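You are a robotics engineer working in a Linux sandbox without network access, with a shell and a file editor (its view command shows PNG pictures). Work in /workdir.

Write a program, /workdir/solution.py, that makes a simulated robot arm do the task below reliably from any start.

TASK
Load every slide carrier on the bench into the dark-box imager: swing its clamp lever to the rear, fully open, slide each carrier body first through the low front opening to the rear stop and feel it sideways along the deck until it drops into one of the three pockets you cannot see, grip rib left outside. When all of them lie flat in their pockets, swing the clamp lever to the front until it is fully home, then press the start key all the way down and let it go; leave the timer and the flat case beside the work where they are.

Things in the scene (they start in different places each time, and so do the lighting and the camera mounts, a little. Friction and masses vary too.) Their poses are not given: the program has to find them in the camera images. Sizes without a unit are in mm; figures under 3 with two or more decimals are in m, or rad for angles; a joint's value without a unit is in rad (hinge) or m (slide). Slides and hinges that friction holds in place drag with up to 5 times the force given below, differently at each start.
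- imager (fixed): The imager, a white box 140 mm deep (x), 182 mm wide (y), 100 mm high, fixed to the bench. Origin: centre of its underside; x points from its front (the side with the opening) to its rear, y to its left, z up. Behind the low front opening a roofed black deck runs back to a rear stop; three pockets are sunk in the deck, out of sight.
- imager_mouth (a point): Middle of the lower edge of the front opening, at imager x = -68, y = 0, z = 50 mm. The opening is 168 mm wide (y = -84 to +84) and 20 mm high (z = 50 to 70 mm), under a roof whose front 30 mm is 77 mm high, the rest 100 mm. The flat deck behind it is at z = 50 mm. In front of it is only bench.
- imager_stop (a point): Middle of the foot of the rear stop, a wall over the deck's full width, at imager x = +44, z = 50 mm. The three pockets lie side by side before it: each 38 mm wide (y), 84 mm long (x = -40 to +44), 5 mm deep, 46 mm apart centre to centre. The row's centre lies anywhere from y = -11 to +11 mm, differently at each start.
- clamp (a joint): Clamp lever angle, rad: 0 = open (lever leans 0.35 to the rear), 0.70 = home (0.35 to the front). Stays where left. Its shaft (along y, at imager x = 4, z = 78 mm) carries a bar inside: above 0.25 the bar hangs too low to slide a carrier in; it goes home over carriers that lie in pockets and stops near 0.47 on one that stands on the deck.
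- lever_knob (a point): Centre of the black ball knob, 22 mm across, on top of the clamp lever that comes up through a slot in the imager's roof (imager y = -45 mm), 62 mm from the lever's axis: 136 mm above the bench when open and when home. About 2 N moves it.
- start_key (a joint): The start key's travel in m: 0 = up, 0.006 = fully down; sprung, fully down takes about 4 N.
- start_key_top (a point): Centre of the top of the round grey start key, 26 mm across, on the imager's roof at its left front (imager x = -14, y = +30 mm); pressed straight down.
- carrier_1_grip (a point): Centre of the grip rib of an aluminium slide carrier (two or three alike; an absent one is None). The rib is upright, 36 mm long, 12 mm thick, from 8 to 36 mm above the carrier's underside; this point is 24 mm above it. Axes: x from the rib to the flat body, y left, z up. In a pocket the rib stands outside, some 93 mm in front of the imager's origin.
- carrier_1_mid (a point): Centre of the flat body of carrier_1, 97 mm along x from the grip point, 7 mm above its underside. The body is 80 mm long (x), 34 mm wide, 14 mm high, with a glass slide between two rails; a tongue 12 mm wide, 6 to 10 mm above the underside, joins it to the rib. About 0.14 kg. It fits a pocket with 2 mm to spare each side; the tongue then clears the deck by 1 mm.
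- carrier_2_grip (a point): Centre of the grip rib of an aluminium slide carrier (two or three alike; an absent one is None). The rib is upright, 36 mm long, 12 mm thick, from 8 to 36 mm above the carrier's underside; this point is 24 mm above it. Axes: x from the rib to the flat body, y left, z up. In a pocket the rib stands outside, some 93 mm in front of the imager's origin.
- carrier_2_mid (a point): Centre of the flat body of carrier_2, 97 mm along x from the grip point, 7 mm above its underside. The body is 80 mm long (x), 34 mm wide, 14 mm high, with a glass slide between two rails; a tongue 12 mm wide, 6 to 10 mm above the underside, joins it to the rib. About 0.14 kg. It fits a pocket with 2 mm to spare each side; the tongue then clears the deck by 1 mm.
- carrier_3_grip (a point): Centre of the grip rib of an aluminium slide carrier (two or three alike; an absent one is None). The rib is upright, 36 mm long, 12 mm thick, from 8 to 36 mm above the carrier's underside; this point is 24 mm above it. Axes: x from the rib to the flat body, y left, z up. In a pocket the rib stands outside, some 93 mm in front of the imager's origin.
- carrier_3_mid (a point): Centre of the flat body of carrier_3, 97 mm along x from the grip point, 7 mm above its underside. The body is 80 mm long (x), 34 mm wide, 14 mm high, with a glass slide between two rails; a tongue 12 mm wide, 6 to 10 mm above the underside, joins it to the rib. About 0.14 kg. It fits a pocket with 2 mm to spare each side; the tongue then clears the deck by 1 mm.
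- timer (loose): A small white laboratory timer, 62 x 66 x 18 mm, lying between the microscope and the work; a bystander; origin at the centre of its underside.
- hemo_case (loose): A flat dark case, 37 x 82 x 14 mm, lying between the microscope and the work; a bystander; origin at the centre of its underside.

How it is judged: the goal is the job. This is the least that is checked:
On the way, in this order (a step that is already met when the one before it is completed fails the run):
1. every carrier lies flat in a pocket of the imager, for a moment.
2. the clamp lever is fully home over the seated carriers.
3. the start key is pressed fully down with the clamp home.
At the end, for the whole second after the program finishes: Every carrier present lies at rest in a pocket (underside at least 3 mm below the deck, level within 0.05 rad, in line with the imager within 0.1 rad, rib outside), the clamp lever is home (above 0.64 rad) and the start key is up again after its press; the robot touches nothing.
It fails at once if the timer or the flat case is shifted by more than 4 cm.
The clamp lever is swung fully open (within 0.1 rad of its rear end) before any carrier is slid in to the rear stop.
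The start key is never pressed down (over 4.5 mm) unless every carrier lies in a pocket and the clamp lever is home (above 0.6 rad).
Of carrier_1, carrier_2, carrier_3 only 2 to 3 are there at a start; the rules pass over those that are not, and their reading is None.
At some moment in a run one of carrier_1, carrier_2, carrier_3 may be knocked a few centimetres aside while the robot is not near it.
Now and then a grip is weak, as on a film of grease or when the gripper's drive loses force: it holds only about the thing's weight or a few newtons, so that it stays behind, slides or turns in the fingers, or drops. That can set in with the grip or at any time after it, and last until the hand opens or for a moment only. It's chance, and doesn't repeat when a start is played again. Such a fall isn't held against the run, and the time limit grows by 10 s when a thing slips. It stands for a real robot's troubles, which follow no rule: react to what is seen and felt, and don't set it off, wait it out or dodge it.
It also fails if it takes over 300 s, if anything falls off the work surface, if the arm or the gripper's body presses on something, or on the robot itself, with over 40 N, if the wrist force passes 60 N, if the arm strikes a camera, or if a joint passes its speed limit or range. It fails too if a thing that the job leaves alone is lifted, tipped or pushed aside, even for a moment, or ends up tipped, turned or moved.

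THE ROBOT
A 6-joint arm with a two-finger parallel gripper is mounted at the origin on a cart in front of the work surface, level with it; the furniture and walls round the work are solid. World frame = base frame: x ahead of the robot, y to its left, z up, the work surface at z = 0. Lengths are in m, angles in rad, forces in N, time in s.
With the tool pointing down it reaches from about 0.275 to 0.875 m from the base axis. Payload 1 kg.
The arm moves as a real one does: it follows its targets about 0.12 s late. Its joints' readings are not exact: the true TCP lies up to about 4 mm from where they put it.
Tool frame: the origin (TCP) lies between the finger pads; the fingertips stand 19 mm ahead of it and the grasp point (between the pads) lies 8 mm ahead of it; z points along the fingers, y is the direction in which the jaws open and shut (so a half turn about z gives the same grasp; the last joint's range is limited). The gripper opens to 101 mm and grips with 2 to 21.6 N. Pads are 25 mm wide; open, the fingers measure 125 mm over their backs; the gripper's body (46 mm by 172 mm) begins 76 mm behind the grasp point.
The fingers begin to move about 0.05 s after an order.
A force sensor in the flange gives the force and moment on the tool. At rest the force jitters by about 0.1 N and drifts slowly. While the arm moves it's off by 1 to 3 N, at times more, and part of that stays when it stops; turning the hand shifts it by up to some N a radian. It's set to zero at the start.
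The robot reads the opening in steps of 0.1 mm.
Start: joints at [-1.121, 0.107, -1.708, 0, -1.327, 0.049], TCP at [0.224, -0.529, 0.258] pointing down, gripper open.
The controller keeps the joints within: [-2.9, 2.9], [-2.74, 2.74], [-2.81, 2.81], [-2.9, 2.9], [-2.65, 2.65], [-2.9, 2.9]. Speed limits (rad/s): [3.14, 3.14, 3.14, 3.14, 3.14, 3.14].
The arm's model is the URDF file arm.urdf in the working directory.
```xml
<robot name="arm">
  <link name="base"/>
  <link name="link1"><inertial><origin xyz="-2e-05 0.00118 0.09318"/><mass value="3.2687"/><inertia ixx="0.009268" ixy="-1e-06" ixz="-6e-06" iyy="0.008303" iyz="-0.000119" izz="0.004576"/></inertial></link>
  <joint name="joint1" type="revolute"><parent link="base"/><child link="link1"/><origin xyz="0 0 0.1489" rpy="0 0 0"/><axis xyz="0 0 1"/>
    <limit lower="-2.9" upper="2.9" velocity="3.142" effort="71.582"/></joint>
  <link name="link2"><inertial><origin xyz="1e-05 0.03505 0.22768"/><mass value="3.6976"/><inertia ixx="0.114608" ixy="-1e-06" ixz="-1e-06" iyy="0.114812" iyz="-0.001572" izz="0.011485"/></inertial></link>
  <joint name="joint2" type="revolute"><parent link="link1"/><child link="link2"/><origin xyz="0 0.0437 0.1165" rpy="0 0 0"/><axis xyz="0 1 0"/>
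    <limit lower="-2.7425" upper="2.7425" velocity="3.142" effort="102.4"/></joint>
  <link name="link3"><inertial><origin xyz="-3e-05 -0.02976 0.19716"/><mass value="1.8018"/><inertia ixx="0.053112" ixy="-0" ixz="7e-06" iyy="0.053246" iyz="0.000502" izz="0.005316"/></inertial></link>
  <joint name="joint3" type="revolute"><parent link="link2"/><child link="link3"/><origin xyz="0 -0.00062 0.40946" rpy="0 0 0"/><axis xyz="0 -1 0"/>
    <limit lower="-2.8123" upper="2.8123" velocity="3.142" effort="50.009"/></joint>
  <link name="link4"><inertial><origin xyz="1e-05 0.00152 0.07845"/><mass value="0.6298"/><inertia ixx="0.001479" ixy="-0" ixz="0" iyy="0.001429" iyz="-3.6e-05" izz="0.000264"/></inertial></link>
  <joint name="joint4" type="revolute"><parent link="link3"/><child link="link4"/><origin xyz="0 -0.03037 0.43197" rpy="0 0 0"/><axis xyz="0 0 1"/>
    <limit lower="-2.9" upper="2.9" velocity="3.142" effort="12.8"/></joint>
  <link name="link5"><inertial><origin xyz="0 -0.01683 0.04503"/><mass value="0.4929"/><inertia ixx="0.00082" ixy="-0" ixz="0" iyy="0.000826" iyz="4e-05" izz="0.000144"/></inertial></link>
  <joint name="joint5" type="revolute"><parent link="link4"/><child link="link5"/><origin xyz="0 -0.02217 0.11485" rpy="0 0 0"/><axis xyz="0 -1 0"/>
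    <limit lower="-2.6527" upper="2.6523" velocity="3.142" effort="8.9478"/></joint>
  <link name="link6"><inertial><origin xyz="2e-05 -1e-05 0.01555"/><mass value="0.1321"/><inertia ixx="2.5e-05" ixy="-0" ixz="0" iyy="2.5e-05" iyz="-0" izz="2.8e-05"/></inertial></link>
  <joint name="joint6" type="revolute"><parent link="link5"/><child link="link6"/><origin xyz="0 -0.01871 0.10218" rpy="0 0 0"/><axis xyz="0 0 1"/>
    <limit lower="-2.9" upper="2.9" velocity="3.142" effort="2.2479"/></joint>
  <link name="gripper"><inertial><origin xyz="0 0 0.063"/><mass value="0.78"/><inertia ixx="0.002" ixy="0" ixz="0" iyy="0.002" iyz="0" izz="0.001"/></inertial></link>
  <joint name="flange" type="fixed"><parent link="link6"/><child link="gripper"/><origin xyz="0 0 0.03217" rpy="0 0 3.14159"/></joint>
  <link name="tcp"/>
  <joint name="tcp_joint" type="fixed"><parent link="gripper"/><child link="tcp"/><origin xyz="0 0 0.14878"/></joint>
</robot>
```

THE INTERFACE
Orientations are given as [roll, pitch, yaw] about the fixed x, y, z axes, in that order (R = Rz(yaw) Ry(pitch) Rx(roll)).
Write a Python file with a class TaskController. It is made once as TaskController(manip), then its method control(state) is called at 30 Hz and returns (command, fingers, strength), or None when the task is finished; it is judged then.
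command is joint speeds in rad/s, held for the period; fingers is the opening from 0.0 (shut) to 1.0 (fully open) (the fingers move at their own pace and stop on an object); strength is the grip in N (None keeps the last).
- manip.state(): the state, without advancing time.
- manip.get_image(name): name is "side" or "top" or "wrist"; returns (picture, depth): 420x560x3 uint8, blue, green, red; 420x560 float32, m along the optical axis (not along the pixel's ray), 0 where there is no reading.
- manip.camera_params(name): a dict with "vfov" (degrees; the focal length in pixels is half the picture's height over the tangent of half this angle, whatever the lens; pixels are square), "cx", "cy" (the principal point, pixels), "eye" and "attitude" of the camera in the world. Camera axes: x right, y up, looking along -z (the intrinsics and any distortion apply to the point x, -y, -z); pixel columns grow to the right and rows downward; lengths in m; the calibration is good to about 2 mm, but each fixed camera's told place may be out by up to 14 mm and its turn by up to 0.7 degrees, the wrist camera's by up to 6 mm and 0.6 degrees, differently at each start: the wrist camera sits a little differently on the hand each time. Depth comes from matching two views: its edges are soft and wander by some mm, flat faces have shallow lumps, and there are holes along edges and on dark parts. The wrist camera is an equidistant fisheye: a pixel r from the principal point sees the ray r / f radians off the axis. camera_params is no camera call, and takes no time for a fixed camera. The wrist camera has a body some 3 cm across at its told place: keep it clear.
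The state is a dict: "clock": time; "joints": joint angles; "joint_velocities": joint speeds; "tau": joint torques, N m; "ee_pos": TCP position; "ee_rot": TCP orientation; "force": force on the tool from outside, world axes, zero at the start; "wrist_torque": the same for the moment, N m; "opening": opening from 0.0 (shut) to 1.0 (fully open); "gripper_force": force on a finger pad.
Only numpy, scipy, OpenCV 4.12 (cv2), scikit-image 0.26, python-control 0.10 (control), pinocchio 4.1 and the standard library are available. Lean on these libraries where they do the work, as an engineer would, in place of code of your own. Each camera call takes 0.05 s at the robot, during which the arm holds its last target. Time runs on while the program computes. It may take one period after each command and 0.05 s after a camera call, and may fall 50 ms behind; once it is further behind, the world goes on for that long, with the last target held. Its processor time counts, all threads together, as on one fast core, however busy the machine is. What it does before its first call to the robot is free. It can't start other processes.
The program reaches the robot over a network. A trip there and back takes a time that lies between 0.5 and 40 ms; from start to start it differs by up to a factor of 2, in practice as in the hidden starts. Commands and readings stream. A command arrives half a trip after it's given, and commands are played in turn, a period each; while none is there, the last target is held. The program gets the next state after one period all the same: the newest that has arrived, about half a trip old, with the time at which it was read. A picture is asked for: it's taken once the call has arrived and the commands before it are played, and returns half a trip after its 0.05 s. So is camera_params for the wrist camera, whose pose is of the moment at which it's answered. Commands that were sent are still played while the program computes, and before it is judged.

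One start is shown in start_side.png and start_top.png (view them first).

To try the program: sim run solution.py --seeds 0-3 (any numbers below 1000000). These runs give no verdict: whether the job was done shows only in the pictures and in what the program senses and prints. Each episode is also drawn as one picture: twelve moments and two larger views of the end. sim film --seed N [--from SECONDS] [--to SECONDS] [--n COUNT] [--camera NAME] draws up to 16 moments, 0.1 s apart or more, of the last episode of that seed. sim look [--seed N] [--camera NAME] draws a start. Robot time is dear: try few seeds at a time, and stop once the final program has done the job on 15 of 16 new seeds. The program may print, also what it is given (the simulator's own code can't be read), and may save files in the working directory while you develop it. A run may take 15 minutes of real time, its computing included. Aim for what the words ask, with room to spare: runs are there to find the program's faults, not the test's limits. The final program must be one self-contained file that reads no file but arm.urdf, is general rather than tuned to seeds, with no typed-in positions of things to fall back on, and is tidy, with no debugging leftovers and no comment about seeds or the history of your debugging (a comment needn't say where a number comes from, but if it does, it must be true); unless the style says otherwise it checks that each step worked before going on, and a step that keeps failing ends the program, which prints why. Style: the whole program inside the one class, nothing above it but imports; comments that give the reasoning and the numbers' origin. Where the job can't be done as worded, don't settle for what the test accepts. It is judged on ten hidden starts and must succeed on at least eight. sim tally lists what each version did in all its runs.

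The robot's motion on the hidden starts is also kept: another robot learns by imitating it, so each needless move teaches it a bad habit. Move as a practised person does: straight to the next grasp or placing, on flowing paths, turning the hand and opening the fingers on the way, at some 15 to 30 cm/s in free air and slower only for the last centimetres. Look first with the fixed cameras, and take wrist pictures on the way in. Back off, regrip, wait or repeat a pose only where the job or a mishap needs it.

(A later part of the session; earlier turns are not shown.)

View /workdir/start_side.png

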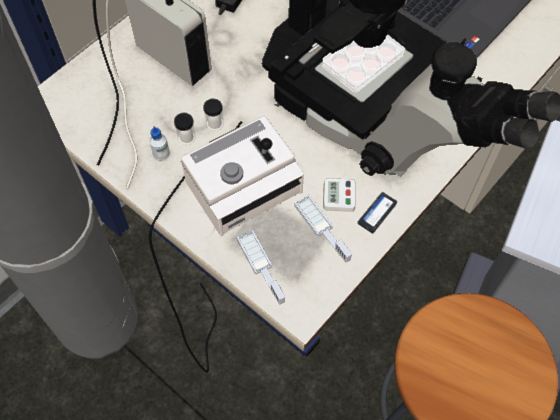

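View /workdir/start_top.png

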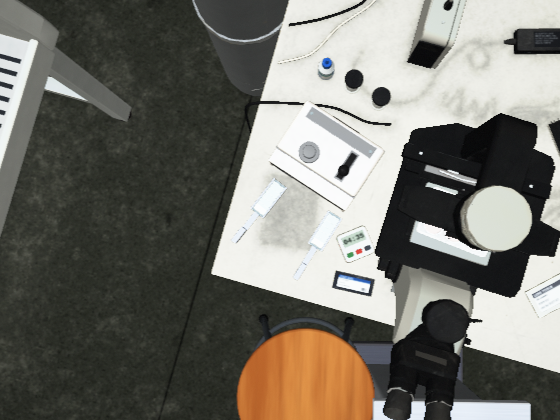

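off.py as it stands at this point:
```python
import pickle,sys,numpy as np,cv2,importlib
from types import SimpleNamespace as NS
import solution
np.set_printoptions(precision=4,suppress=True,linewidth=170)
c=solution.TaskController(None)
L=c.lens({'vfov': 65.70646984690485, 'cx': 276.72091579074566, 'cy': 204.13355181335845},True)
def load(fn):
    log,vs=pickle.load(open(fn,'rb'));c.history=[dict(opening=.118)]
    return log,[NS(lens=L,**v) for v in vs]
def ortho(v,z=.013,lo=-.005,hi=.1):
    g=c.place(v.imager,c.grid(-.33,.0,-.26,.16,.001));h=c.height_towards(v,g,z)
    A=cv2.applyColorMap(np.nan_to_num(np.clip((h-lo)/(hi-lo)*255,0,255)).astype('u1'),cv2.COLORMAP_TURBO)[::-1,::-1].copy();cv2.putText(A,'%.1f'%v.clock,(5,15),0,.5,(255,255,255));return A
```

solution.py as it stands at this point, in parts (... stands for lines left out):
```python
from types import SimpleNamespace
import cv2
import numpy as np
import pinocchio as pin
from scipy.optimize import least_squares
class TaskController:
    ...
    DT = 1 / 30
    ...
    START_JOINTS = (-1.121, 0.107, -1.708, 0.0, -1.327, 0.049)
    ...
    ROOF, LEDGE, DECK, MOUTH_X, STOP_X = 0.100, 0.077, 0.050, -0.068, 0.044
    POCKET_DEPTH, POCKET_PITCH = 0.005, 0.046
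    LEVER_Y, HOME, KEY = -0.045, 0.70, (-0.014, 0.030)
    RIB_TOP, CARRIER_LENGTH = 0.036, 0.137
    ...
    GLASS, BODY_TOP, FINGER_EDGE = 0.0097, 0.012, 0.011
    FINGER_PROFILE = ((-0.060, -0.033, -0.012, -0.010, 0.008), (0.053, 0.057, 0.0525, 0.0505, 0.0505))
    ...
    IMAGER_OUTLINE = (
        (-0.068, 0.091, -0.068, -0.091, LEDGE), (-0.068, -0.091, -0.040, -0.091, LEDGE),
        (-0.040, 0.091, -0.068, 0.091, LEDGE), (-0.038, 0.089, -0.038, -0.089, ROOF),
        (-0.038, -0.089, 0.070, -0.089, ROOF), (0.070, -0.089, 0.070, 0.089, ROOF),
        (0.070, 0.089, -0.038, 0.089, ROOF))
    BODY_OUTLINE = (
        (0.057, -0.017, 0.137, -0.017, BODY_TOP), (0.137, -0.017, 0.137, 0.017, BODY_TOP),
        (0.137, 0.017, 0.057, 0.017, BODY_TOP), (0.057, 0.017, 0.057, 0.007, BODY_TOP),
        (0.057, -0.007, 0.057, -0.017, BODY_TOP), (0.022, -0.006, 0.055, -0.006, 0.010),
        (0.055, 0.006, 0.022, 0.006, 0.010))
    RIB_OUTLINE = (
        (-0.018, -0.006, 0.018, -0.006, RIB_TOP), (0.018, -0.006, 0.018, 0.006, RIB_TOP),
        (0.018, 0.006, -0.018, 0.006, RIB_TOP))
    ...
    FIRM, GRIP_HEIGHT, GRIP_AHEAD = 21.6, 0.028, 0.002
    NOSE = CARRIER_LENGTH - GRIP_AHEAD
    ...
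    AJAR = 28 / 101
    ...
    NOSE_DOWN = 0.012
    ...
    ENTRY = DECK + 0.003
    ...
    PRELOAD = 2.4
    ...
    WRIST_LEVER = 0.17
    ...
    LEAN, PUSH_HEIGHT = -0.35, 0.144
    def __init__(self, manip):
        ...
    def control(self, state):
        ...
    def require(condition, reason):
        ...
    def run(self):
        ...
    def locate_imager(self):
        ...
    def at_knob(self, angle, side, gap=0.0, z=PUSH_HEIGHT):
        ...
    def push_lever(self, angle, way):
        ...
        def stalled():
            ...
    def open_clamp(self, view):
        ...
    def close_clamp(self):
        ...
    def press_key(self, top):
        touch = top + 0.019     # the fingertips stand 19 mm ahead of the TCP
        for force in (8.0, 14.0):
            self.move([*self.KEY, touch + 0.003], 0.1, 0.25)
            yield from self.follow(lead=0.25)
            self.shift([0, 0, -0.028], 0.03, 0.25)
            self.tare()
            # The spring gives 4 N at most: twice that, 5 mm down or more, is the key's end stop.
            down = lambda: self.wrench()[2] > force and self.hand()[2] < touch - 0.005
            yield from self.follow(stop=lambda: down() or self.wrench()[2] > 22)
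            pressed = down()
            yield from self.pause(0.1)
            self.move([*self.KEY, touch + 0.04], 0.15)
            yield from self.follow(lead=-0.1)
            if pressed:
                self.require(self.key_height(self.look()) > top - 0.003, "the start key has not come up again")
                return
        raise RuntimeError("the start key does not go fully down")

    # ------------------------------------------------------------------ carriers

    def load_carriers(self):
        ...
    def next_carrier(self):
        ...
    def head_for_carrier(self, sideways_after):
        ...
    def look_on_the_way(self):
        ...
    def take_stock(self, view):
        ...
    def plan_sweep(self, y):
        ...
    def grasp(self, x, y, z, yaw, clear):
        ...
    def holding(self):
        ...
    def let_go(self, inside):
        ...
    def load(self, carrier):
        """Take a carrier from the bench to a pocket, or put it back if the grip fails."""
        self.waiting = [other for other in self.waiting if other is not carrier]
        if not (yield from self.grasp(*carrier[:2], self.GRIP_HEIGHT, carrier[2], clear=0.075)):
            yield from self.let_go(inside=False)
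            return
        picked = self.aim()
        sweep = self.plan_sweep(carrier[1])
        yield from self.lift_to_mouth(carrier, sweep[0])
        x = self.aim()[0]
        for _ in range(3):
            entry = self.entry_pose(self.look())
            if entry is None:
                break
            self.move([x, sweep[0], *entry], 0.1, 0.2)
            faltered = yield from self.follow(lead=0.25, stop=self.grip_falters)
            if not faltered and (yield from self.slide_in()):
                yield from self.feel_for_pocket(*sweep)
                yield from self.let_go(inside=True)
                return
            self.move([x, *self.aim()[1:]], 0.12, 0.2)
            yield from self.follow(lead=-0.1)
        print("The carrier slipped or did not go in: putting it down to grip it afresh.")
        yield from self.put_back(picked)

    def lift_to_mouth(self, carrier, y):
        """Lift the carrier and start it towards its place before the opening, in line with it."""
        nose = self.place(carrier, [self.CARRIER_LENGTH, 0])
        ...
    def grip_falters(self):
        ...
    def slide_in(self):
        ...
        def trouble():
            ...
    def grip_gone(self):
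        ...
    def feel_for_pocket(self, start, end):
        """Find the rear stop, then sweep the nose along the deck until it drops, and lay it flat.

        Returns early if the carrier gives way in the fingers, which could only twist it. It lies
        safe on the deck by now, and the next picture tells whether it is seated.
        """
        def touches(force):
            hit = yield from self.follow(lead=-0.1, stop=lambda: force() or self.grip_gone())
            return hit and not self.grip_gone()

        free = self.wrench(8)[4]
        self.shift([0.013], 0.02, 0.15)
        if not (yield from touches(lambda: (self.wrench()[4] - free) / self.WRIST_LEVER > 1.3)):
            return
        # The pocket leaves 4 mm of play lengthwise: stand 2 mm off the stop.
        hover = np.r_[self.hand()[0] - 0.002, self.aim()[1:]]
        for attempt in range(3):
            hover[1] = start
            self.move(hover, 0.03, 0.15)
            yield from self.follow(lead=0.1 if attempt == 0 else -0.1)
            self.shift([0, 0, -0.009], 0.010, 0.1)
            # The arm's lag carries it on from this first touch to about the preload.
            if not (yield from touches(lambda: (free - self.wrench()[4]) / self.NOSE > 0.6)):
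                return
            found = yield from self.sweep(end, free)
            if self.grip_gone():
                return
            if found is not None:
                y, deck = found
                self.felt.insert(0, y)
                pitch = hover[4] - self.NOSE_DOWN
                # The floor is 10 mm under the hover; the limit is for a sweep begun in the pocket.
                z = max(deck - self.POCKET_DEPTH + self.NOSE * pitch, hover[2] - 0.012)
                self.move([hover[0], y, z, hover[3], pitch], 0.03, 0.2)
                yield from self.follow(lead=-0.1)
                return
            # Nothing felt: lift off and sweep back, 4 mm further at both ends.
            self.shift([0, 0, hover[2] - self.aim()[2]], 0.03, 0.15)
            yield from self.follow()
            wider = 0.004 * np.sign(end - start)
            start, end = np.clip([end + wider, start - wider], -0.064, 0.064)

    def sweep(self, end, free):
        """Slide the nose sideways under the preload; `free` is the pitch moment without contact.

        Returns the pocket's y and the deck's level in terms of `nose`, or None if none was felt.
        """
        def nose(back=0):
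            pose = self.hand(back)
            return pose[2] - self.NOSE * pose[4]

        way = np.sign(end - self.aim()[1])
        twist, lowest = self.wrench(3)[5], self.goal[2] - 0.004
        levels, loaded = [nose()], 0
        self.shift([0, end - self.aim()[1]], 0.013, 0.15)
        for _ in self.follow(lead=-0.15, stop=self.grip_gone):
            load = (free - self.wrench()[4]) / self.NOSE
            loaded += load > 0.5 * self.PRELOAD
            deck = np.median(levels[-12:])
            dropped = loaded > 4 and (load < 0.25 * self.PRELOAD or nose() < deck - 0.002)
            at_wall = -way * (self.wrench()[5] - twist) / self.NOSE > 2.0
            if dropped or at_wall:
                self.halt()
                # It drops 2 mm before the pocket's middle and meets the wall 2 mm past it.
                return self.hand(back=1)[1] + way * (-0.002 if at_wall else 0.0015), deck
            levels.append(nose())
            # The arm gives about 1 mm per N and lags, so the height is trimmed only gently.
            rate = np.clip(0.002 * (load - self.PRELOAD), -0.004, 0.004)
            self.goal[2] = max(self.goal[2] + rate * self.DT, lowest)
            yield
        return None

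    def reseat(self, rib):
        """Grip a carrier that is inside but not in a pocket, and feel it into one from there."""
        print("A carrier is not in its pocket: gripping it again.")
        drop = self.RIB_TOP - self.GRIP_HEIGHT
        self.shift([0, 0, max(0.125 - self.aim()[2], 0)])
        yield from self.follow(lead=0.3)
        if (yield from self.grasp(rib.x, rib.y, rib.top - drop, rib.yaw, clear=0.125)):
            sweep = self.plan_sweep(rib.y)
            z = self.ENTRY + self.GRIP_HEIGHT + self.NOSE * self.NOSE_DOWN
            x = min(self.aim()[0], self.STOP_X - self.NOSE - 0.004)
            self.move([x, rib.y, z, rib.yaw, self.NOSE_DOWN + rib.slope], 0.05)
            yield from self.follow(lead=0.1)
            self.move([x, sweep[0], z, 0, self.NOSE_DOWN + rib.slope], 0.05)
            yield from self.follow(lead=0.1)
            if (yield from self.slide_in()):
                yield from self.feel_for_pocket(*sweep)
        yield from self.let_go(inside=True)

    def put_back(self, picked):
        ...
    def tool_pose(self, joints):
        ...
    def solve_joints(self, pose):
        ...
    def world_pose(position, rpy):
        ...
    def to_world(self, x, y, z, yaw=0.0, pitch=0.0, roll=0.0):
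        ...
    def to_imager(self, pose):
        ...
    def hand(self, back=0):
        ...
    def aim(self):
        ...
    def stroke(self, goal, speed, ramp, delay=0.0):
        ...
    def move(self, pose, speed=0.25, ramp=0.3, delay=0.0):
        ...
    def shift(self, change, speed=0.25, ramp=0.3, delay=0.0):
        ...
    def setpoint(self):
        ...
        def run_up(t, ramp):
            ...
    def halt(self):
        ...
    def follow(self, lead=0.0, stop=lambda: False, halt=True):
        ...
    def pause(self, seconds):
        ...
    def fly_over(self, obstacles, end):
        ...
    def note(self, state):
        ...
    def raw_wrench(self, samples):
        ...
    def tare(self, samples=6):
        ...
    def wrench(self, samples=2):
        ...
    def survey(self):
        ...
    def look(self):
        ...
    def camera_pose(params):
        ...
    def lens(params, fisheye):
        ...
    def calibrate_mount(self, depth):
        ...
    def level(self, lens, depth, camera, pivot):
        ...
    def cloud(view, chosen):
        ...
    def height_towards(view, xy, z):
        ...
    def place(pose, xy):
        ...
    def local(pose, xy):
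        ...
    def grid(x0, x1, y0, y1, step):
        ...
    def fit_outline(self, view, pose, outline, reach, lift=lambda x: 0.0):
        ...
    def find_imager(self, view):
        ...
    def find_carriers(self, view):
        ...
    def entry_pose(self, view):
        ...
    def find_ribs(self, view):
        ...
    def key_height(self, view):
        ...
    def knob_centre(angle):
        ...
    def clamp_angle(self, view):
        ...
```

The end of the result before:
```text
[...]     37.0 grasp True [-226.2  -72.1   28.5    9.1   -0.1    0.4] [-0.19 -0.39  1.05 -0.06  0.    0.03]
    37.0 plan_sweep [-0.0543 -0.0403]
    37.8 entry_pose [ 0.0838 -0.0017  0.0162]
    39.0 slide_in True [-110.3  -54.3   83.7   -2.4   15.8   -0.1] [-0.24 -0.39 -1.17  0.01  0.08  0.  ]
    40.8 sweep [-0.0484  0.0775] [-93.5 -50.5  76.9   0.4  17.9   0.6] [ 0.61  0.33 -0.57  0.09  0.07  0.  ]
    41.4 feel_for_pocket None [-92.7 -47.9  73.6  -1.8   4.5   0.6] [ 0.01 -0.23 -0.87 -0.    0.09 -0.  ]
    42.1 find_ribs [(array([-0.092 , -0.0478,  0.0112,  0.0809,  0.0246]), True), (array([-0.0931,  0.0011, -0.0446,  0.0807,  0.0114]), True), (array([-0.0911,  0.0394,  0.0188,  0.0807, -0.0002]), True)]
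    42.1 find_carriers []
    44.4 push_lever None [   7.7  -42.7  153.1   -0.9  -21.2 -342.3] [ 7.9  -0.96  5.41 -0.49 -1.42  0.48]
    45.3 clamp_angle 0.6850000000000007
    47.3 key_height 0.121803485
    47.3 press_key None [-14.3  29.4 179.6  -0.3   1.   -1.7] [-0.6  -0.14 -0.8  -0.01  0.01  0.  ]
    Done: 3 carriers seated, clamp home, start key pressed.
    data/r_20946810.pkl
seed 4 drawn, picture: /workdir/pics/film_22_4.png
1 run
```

```bash
cd /workdir; cat > t9.py <<'E'
from off import *
log,vs=load(sys.argv[1]);T=float(sys.argv[2])
for l in log:
    if T-1<l['clock']<T+.3: print('%.2f'%l['clock'],(l['hand'][:3]*1e3).round(1),l['w'].round(2),round(l['gripper_force'],1),round(l['opening']*101,1))
v=min(vs,key=lambda v:abs(v.clock-T));fr=np.r_[v.hand[:2],v.hand[3]]
print(c.height_towards(v,c.place(fr,c.grid(.02,.13,0,0,.01)),.065).ravel())
E
python3 t9.py data/r_20946810.pkl 33.1 | awk 'NR%2==0 || NR>34'
python3 - <<'E'
s=open('solution.py').read()
def R(a,b):
    global s
    assert s.count(a)==1,(s.count(a),a); s=s.replace(a,b)
R("        free = self.wrench(8)[4]\n","        # The weight's own moment; the limits are for a nose that already brushes the deck.\n        free = np.clip(self.wrench(8)[4], 0.07, 0.18)\n")
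R('''                yield from self.follow(lead=-0.1)
                return
            # Nothing''','''                yield from self.follow(lead=-0.1)
                # Ease off a side wall, or the springy arm would flick the rib on letting go.
                push = self.wrench()[3] / self.WRIST_LEVER
                if abs(push) > 1.5:
                    self.shift([0, np.clip(0.001 * push, -0.004, 0.004)], 0.02, 0.15)
                    yield from self.follow(lead=-0.15)
                return
            # Nothing''')
R("twist, lowest = self.wrench(3)[5], self.goal[2] - 0.004","before, lowest = self.wrench(3), self.goal[2] - 0.004")
R("            at_wall = -way * (self.wrench()[5] - twist) / self.NOSE > 2.0\n","""            # A wall at the nose shows best as a twist, one at the body's near end as a side force.
            roll, _, twist = -way * (self.wrench() - before)[3:]
            at_wall = twist / self.NOSE > 2.0 or roll / self.WRIST_LEVER > 3.0
""")
R('''            self.move([x, rib.y, z, rib.yaw, self.NOSE_DOWN + rib.slope], 0.05)
            yield from self.follow(lead=0.1)
            self.move([x, sweep[0], z, 0, self.NOSE_DOWN + rib.slope], 0.05)
''','''            # The short rib shows a slope only to 0.02 rad; less means that it lies flat.
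            pitch = self.NOSE_DOWN + (rib.slope if abs(rib.slope) > 0.025 else 0.0)
            self.move([x, rib.y, z, rib.yaw, pitch], 0.05)
            yield from self.follow(lead=0.1)
            self.move([x, sweep[0], z, 0, pitch], 0.05)
''')
open('solution.py','w').write(s)
E
cat solution.py p_dev.txt > dev.py; sim run dev.py --seeds 10-13 > o.txt; grep -v "find_ribs \[\]\|find_carriers \[\]\|grasp True\|key_height\|slide_in True" o.txt | sed 's/array//g'
```

```text
32.16 [-217.3  -74.3   28.1] [ 0.14  0.29 -0.21  0.02 -0.   -0.  ] 0.0 24.9
32.23 [-217.2  -73.7   28.6] [ 0.09  0.03  0.45  0.01 -0.01 -0.  ] 0.0 17.0
32.29 [-217.2  -74.6   28.3] [-0.26 -0.82  2.61 -0.07 -0.01  0.1 ] 21.5 11.9
32.36 [-217.2  -73.8   28.3] [ 0.14  1.79  0.62 -0.   -0.03 -0.04] 21.6 11.9
32.42 [-217.2  -73.9   28.4] [-0.3   0.88 -0.04  0.05  0.03  0.01] 21.6 11.9
32.49 [-217.2  -74.1   28.5] [ 0.23  1.13 -1.27  0.09 -0.02  0.01] 10.2 11.9
32.56 [-217.6  -75.8   30.4] [ 0.91  0.82 -1.45  0.08 -0.03  0.01] 9.5 11.9
32.62 [-218.   -77.    36.1] [-0.15  0.48 -0.97  0.03 -0.02 -0.01] 9.5 11.9
32.69 [-218.1  -76.7   46.1] [ 0.56  0.24 -2.19 -0.01  0.08 -0.  ] 21.6 11.9
32.76 [-217.7  -75.3   58.6] [ 0.2   1.18 -0.58  0.01  0.09 -0.  ] 21.6 11.9
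32.83 [-217.2  -73.3   70.5] [ 0.06  1.21 -0.13  0.04  0.07 -0.01] 21.6 11.9
32.89 [-217.3  -71.3   78.9] [ 0.53  0.25 -0.42  0.01  0.06  0.  ] 21.6 11.9
32.96 [-217.5  -69.2   82.6] [ 1.09 -0.23 -0.11  0.01  0.04  0.  ] 21.6 11.9
33.02 [-220.   -64.1   82.7] [ 0.24  0.17 -0.98 -0.    0.09  0.  ] 21.6 11.9
33.14 [-221.   -61.1   82.2] [ 0.77  1.66 -1.06  0.12  0.08  0.02] 21.6 11.9
33.21 [-221.3  -60.9   82.3] [ 0.42  0.8  -0.81  0.01  0.07  0.  ] 21.6 11.9
33.27 [-221.6  -60.9   82.2] [ 0.86  0.49 -0.93  0.03  0.07  0.  ] 21.6 11.9
33.31 [-221.8  -61.    82.3] [ 0.87  0.96 -1.04  0.04  0.08  0.01] 21.6 11.9
33.34 [-222.   -61.4   82.5] [ 0.76  1.51 -0.7   0.08  0.06  0.01] 21.6 11.9
33.38 [-222.3  -62.2   82.7] [ 0.7   1.17 -1.19  0.07  0.06 -0.  ] 21.6 11.9
[0.0619 0.0618 0.0612 0.0591 0.0598 0.0574    nan    nan 0.0553 0.0543 0.0538    nan]
seed 10: ran (33.79 s, 0.15 s of it while the program computed)
  peaks (forces smoothed over 0.04 s; joint_speed as a share of its limit): {'wrist_N': 12.48, 'joint_speed': 0.44}
  printed:
    4.6 clamp_angle 0.6800000000000007
    4.6 find_carriers [([-0.2384,  0.0582, -0.0425]), ([-0.2334, -0.0177,  0.0702]), ([-0.2508, -0.082 ,  0.0692])]
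    6.5 push_lever None [   4.3  -41.3  146.1    0.4    7.5 -349.8] [-8.9   0.76  6.44 -0.17  1.31 -0.5 ]
    6.8 clamp_angle 1.3877787807814457e-16
    7.7 find_carriers [([-0.239 ,  0.0554, -0.0284]), ([-0.233 , -0.0193,  0.0633]), ([-0.2508, -0.0832,  0.0677])]
    8.9 plan_sweep [-0.014  0.016]
    9.7 entry_pose [ 0.0839 -0.001   0.0207]
    12.7 sweep [-0.0099  0.0779] [-91.7 -10.3  78.5   0.7  20.6   3.9] [ 0.65  0.63  0.71  0.01 -0.14  0.01]
    13.2 feel_for_pocket None [-92.1  -9.7  74.1  -1.2   9.5  -0.3] [-0.05  0.47 -0.77 -0.01  0.1  -0.01]
    14.0 find_ribs [(([-0.0931, -0.0104, -0.0156,  0.0809,  0.0105]), True)]
    14.0 find_carriers [([-0.2507, -0.0832,  0.0685]), ([-0.24  ,  0.0551, -0.0265])]
    15.3 plan_sweep [0.0421 0.0281]
    16.0 entry_pose [ 0.0836 -0.0019  0.0175]
    19.3 sweep [0.0368 0.0775] [-93.7  36.6  78.1  -3.5  20.3   0.3] [0.24 1.22 0.02 0.06 0.07 0.02]
    19.8 feel_for_pocket None [-92.1  35.5  73.7  -4.9   6.5  -2.3] [-0.66 -0.55  0.04  0.01  0.03 -0.01]
    20.6 find_ribs [(([-0.0933, -0.0096,  0.01  ,  0.0809, -0.0036]), True), (([-0.0922,  0.0343,  0.0002,  0.0809,  0.0018]), True)]
    20.6 find_carriers [([-0.2512, -0.0821,  0.0567])]
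    22.0 plan_sweep [-0.0495 -0.0635]
    22.7 entry_pose [ 0.0832 -0.0021  0.0135]
    26.1 sweep [-0.0557  0.0773] [-94.6 -56.5  76.8  -3.8  16.9  -2.4] [-0.14  1.65  0.46  0.07  0.06 -0.01]
    26.6 feel_for_pocket None [-93.  -56.6  73.2  -4.4   2.4  -1.8] [-0.21  0.94  0.79  0.07  0.08  0.01]
    27.4 find_ribs [(([-0.0921, -0.0564,  0.0155,  0.081 ,  0.0076]), True), (([-0.0922, -0.0106, -0.0324,  0.081 ,  0.0015]), True), (([-0.0911,  0.0338, -0.0018,  0.081 , -0.0068]), True)]
    29.6 push_lever None [   7.2  -41.7  148.8    0.   -15.2 -341.7] [ 7.64  0.57  4.29 -0.14 -1.37  0.48]
    30.5 clamp_angle 0.6900000000000007
    32.5 press_key None [-14.2  29.4 179.5  -0.4   1.   -1.6] [-0.28 -0.05 -0.8  -0.01 -0.01 -0.02]
    Done: 3 carriers seated, clamp home, start key pressed.
    data/r_21041517.pkl
seed 11: ran (35.02 s, 0.14 s of it while the program computed)
  peaks (forces smoothed over 0.04 s; joint_speed as a share of its limit): {'wrist_N': 13.06, 'joint_speed': 0.25}
  printed:
    4.4 clamp_angle 0.5450000000000006
    4.5 find_carriers [([-0.2306, -0.0215,  0.0537]), ([-0.2305, -0.0788,  0.0075]), ([-0.2178,  0.0494,  0.0055])]
    6.5 push_lever None [   3.9  -40.7  148.2    1.6   13.  -351.1] [-9.65  0.16  5.96 -0.3   1.65 -0.59]
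    6.8 clamp_angle 0.010000000000000148
    7.6 find_carriers [([-0.2299, -0.022 ,  0.0475]), ([-0.2202,  0.0484,  0.0137]), ([-0.2307, -0.0774, -0.0113])]
    8.9 plan_sweep [-0.014  0.016]
    9.6 entry_pose [0.0835 0.0027 0.0155]
    14.1 sweep [0.0096 0.0767] [-93.    8.3  78.1   3.7  16.8  -0.1] [ 0.19 -0.21 -0.45  0.05  0.1   0.02]
    14.6 feel_for_pocket None [-92.3  10.5  73.3   3.1   3.2   1.8] [ 0.4   0.33 -0.54  0.01  0.13 -0.01]
    15.4 find_ribs [(([-0.0936,  0.0091, -0.0111,  0.0808,  0.0089]), True)]
    15.4 find_carriers [([-0.2308, -0.0772, -0.0136]), ([-0.2201,  0.0496,  0.0037])]
    16.7 plan_sweep [0.0496 0.0636]
    17.4 entry_pose [0.0833 0.0012 0.0146]
    20.5 sweep [0.0563 0.0771] [-94.5  54.6  76.8   2.5  16.1   1.5] [ 0.49  0.67 -0.36  0.1   0.09  0.04]
    21.0 feel_for_pocket None [-94.   56.8  73.1   1.3   3.1   0.7] [-0.22 -0.3   0.   -0.01  0.09 -0.01]
    21.8 find_ribs [(([-0.0944,  0.01  , -0.0005,  0.0809, -0.0017]), True), (([-0.0944,  0.0547,  0.005 ,  0.081 ,  0.0004]), True)]
    21.8 find_carriers [([-0.2318, -0.0772, -0.0137])]
    23.2 plan_sweep [-0.0421 -0.0281]
    23.9 entry_pose [0.083  0.0014 0.0114]
    27.0 sweep [-0.0361  0.0773] [-95.3 -37.3  76.8   1.9  12.2   2.5] [ 0.4   0.89 -0.65  0.05  0.06  0.03]
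    27.5 feel_for_pocket None [-94.9 -35.4  73.1   1.4  -0.4   0.9] [-0.2   0.28 -0.26 -0.02  0.08  0.  ]
    28.3 find_ribs [(([-0.0932, -0.0359,  0.0083,  0.0809,  0.0063]), True), (([-0.0922,  0.0088,  0.0366,  0.0807, -0.009 ]), True), (([-0.0923,  0.0548, -0.0018,  0.0809,  0.0012]), True)]
    30.7 push_lever None [   7.1  -42.9  153.2   -1.2  -24.3 -342.3] [ 9.54 -1.09  4.71 -0.53 -1.65  0.57]
    31.6 clamp_angle 0.6900000000000007
    33.6 press_key None [-14.3  29.5 179.7  -0.2   1.   -1.5] [-0.05 -0.17 -0.95 -0.01  0.01  0.  ]
    Done: 3 carriers seated, clamp home, start key pressed.
    data/r_21052071.pkl
seed 12: ran (32.27 s, 0.07 s of it while the program computed)
  peaks (forces smoothed over 0.04 s; joint_speed as a share of its limit): {'wrist_N': 14.5, 'joint_speed': 0.3}
  printed:
    4.5 clamp_angle 0.6650000000000007
    4.5 find_carriers [([-0.2511, -0.0149, -0.0112]), ([-0.2203,  0.0515,  0.013 ])]
    6.5 push_lever None [   5.1  -41.2  144.8    1.1    6.7 -348.2] [-6.21  2.13  5.02  0.12  1.23 -0.44]
    6.8 clamp_angle -0.00999999999999987
    7.7 find_carriers [([-0.2212,  0.0495,  0.0131]), ([-0.2514, -0.0173, -0.014 ])]
    8.9 plan_sweep [-0.014  0.016]
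    9.7 entry_pose [0.0834 0.0045 0.0105]
    13.1 sweep [-0.0058  0.0776] [-93.   -8.   75.7   7.   13.2   0.4] [ 0.56  1.13 -0.82  0.1   0.09  0.01]
    13.6 feel_for_pocket None [-91.8  -5.2  73.3   3.8  -1.2   0.8] [-0.17 -0.55  0.45 -0.05  0.08 -0.02]
    14.4 find_ribs [(([-0.0936, -0.0058,  0.0084,  0.0806,  0.0201]), True)]
    14.4 find_carriers [([-0.2212,  0.0501,  0.0057])]
    15.7 plan_sweep [0.0462 0.0322]
    16.4 entry_pose None
    The carrier slipped or did not go in: putting it down to grip it afresh.
    18.1 put_back None [-227.9   50.7   28.9    5.8   -0.6    1.4] [-0.36 -0.76  0.56  0.04 -0.   -0.  ]
    19.0 find_ribs [(([-0.093 , -0.0045,  0.0035,  0.0806,  0.0006]), True)]
    19.0 find_carriers [([-0.2291,  0.052 ,  0.006 ])]
    20.3 plan_sweep [0.0462 0.0322]
    21.1 entry_pose [0.084  0.0048 0.0103]
    24.4 sweep [0.0384 0.078 ] [-93.2  37.4  77.2   1.   14.4  -2.6] [ 0.9   0.97 -0.47  0.09  0.12  0.  ]
    24.9 feel_for_pocket None [-91.6  37.2  73.7   1.7  -0.6  -2.5] [-0.75  0.4   0.55  0.03  0.13  0.02]
    25.7 find_ribs [(([-0.0923, -0.0038,  0.0037,  0.0805,  0.0014]), True), (([-0.0922,  0.0376,  0.0272,  0.0806,  0.0094]), True)]
    28.0 push_lever None [   7.3  -41.6  148.     1.   -15.7 -342.6] [ 8.47  0.57  3.91 -0.2  -1.55  0.53]
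    28.9 clamp_angle 0.7000000000000007
    31.0 press_key None [-14.2  29.5 179.3  -0.4   0.7  -1.4] [-0.34  0.2  -0.62 -0.03 -0.01  0.03]
    Done: 2 carriers seated, clamp home, start key pressed.
    data/r_21042464.pkl
seed 13: ran (29.37 s, 0.23 s of it while the program computed)
  peaks (forces smoothed over 0.04 s; joint_speed as a share of its limit): {'wrist_N': 13.13, 'joint_speed': 0.31}
  printed:
    4.6 clamp_angle 0.5600000000000006
    4.6 find_carriers [([-0.2525, -0.0191,  0.0558]), ([-0.2345, -0.0793, -0.0217])]
    6.7 push_lever None [   5.1  -40.6  148.1    1.9   13.3 -351.6] [-9.55  0.5   5.01 -0.26  1.65 -0.59]
    7.1 clamp_angle -0.004999999999999866
    7.9 find_carriers [([-0.2536, -0.0211,  0.0485]), ([-0.2382, -0.08  , -0.0297])]
    9.2 plan_sweep [-0.014  0.016]
    9.9 entry_pose [0.0829 0.002  0.0084]
    14.7 sweep [0.0099 0.0769] [-94.9   7.7  75.6   3.6  13.   -2.5] [ 1.24  1.44 -1.79  0.1   0.08  0.01]
    15.2 feel_for_pocket None [-92.9  10.7  72.7   2.4  -3.7   1.6] [-0.18  1.25 -0.6   0.03  0.14 -0.01]
    16.1 find_ribs [(([-0.0941,  0.0078,  0.0059,  0.0805, -0.0068]), True)]
    16.1 find_carriers [([-0.2382, -0.0814, -0.0292])]
    17.3 plan_sweep [-0.0421 -0.0281]
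    18.1 entry_pose [0.0838 0.0003 0.0128]
    21.2 sweep [-0.0363  0.078 ] [-95.7 -38.2  76.9   1.7  13.9   1.3] [ 0.12  1.2  -0.23  0.11  0.1   0.04]
    21.7 feel_for_pocket None [-95.3 -36.   73.5   0.5   1.6   0.2] [-0.29 -0.58 -0.26  0.01  0.13  0.02]
    22.5 find_ribs [(([-0.0912, -0.0355,  0.0353,  0.0806,  0.0031]), True), (([-0.0912,  0.0094,  0.0126,  0.0806,  0.0117]), True)]
    24.9 push_lever None [   7.6  -41.7  151.7   -1.9  -24.  -337.6] [ 8.46 -0.16  1.86 -0.1  -1.69  0.55]
    25.8 clamp_angle 0.6900000000000007
    27.9 press_key None [-14.3  29.5 179.2  -0.1   0.9  -1.5] [-0.3  -0.5  -0.25 -0.   -0.    0.  ]
    Done: 2 carriers seated, clamp home, start key pressed.
    data/r_21032179.pkl
seed 10 drawn, picture: /workdir/pics/film_26_10.png
seed 11 drawn, picture: /workdir/pics/film_26_11.png
seed 12 drawn, picture: /workdir/pics/film_26_12.png
seed 13 drawn, picture: /workdir/pics/film_26_13.png
4 run
```

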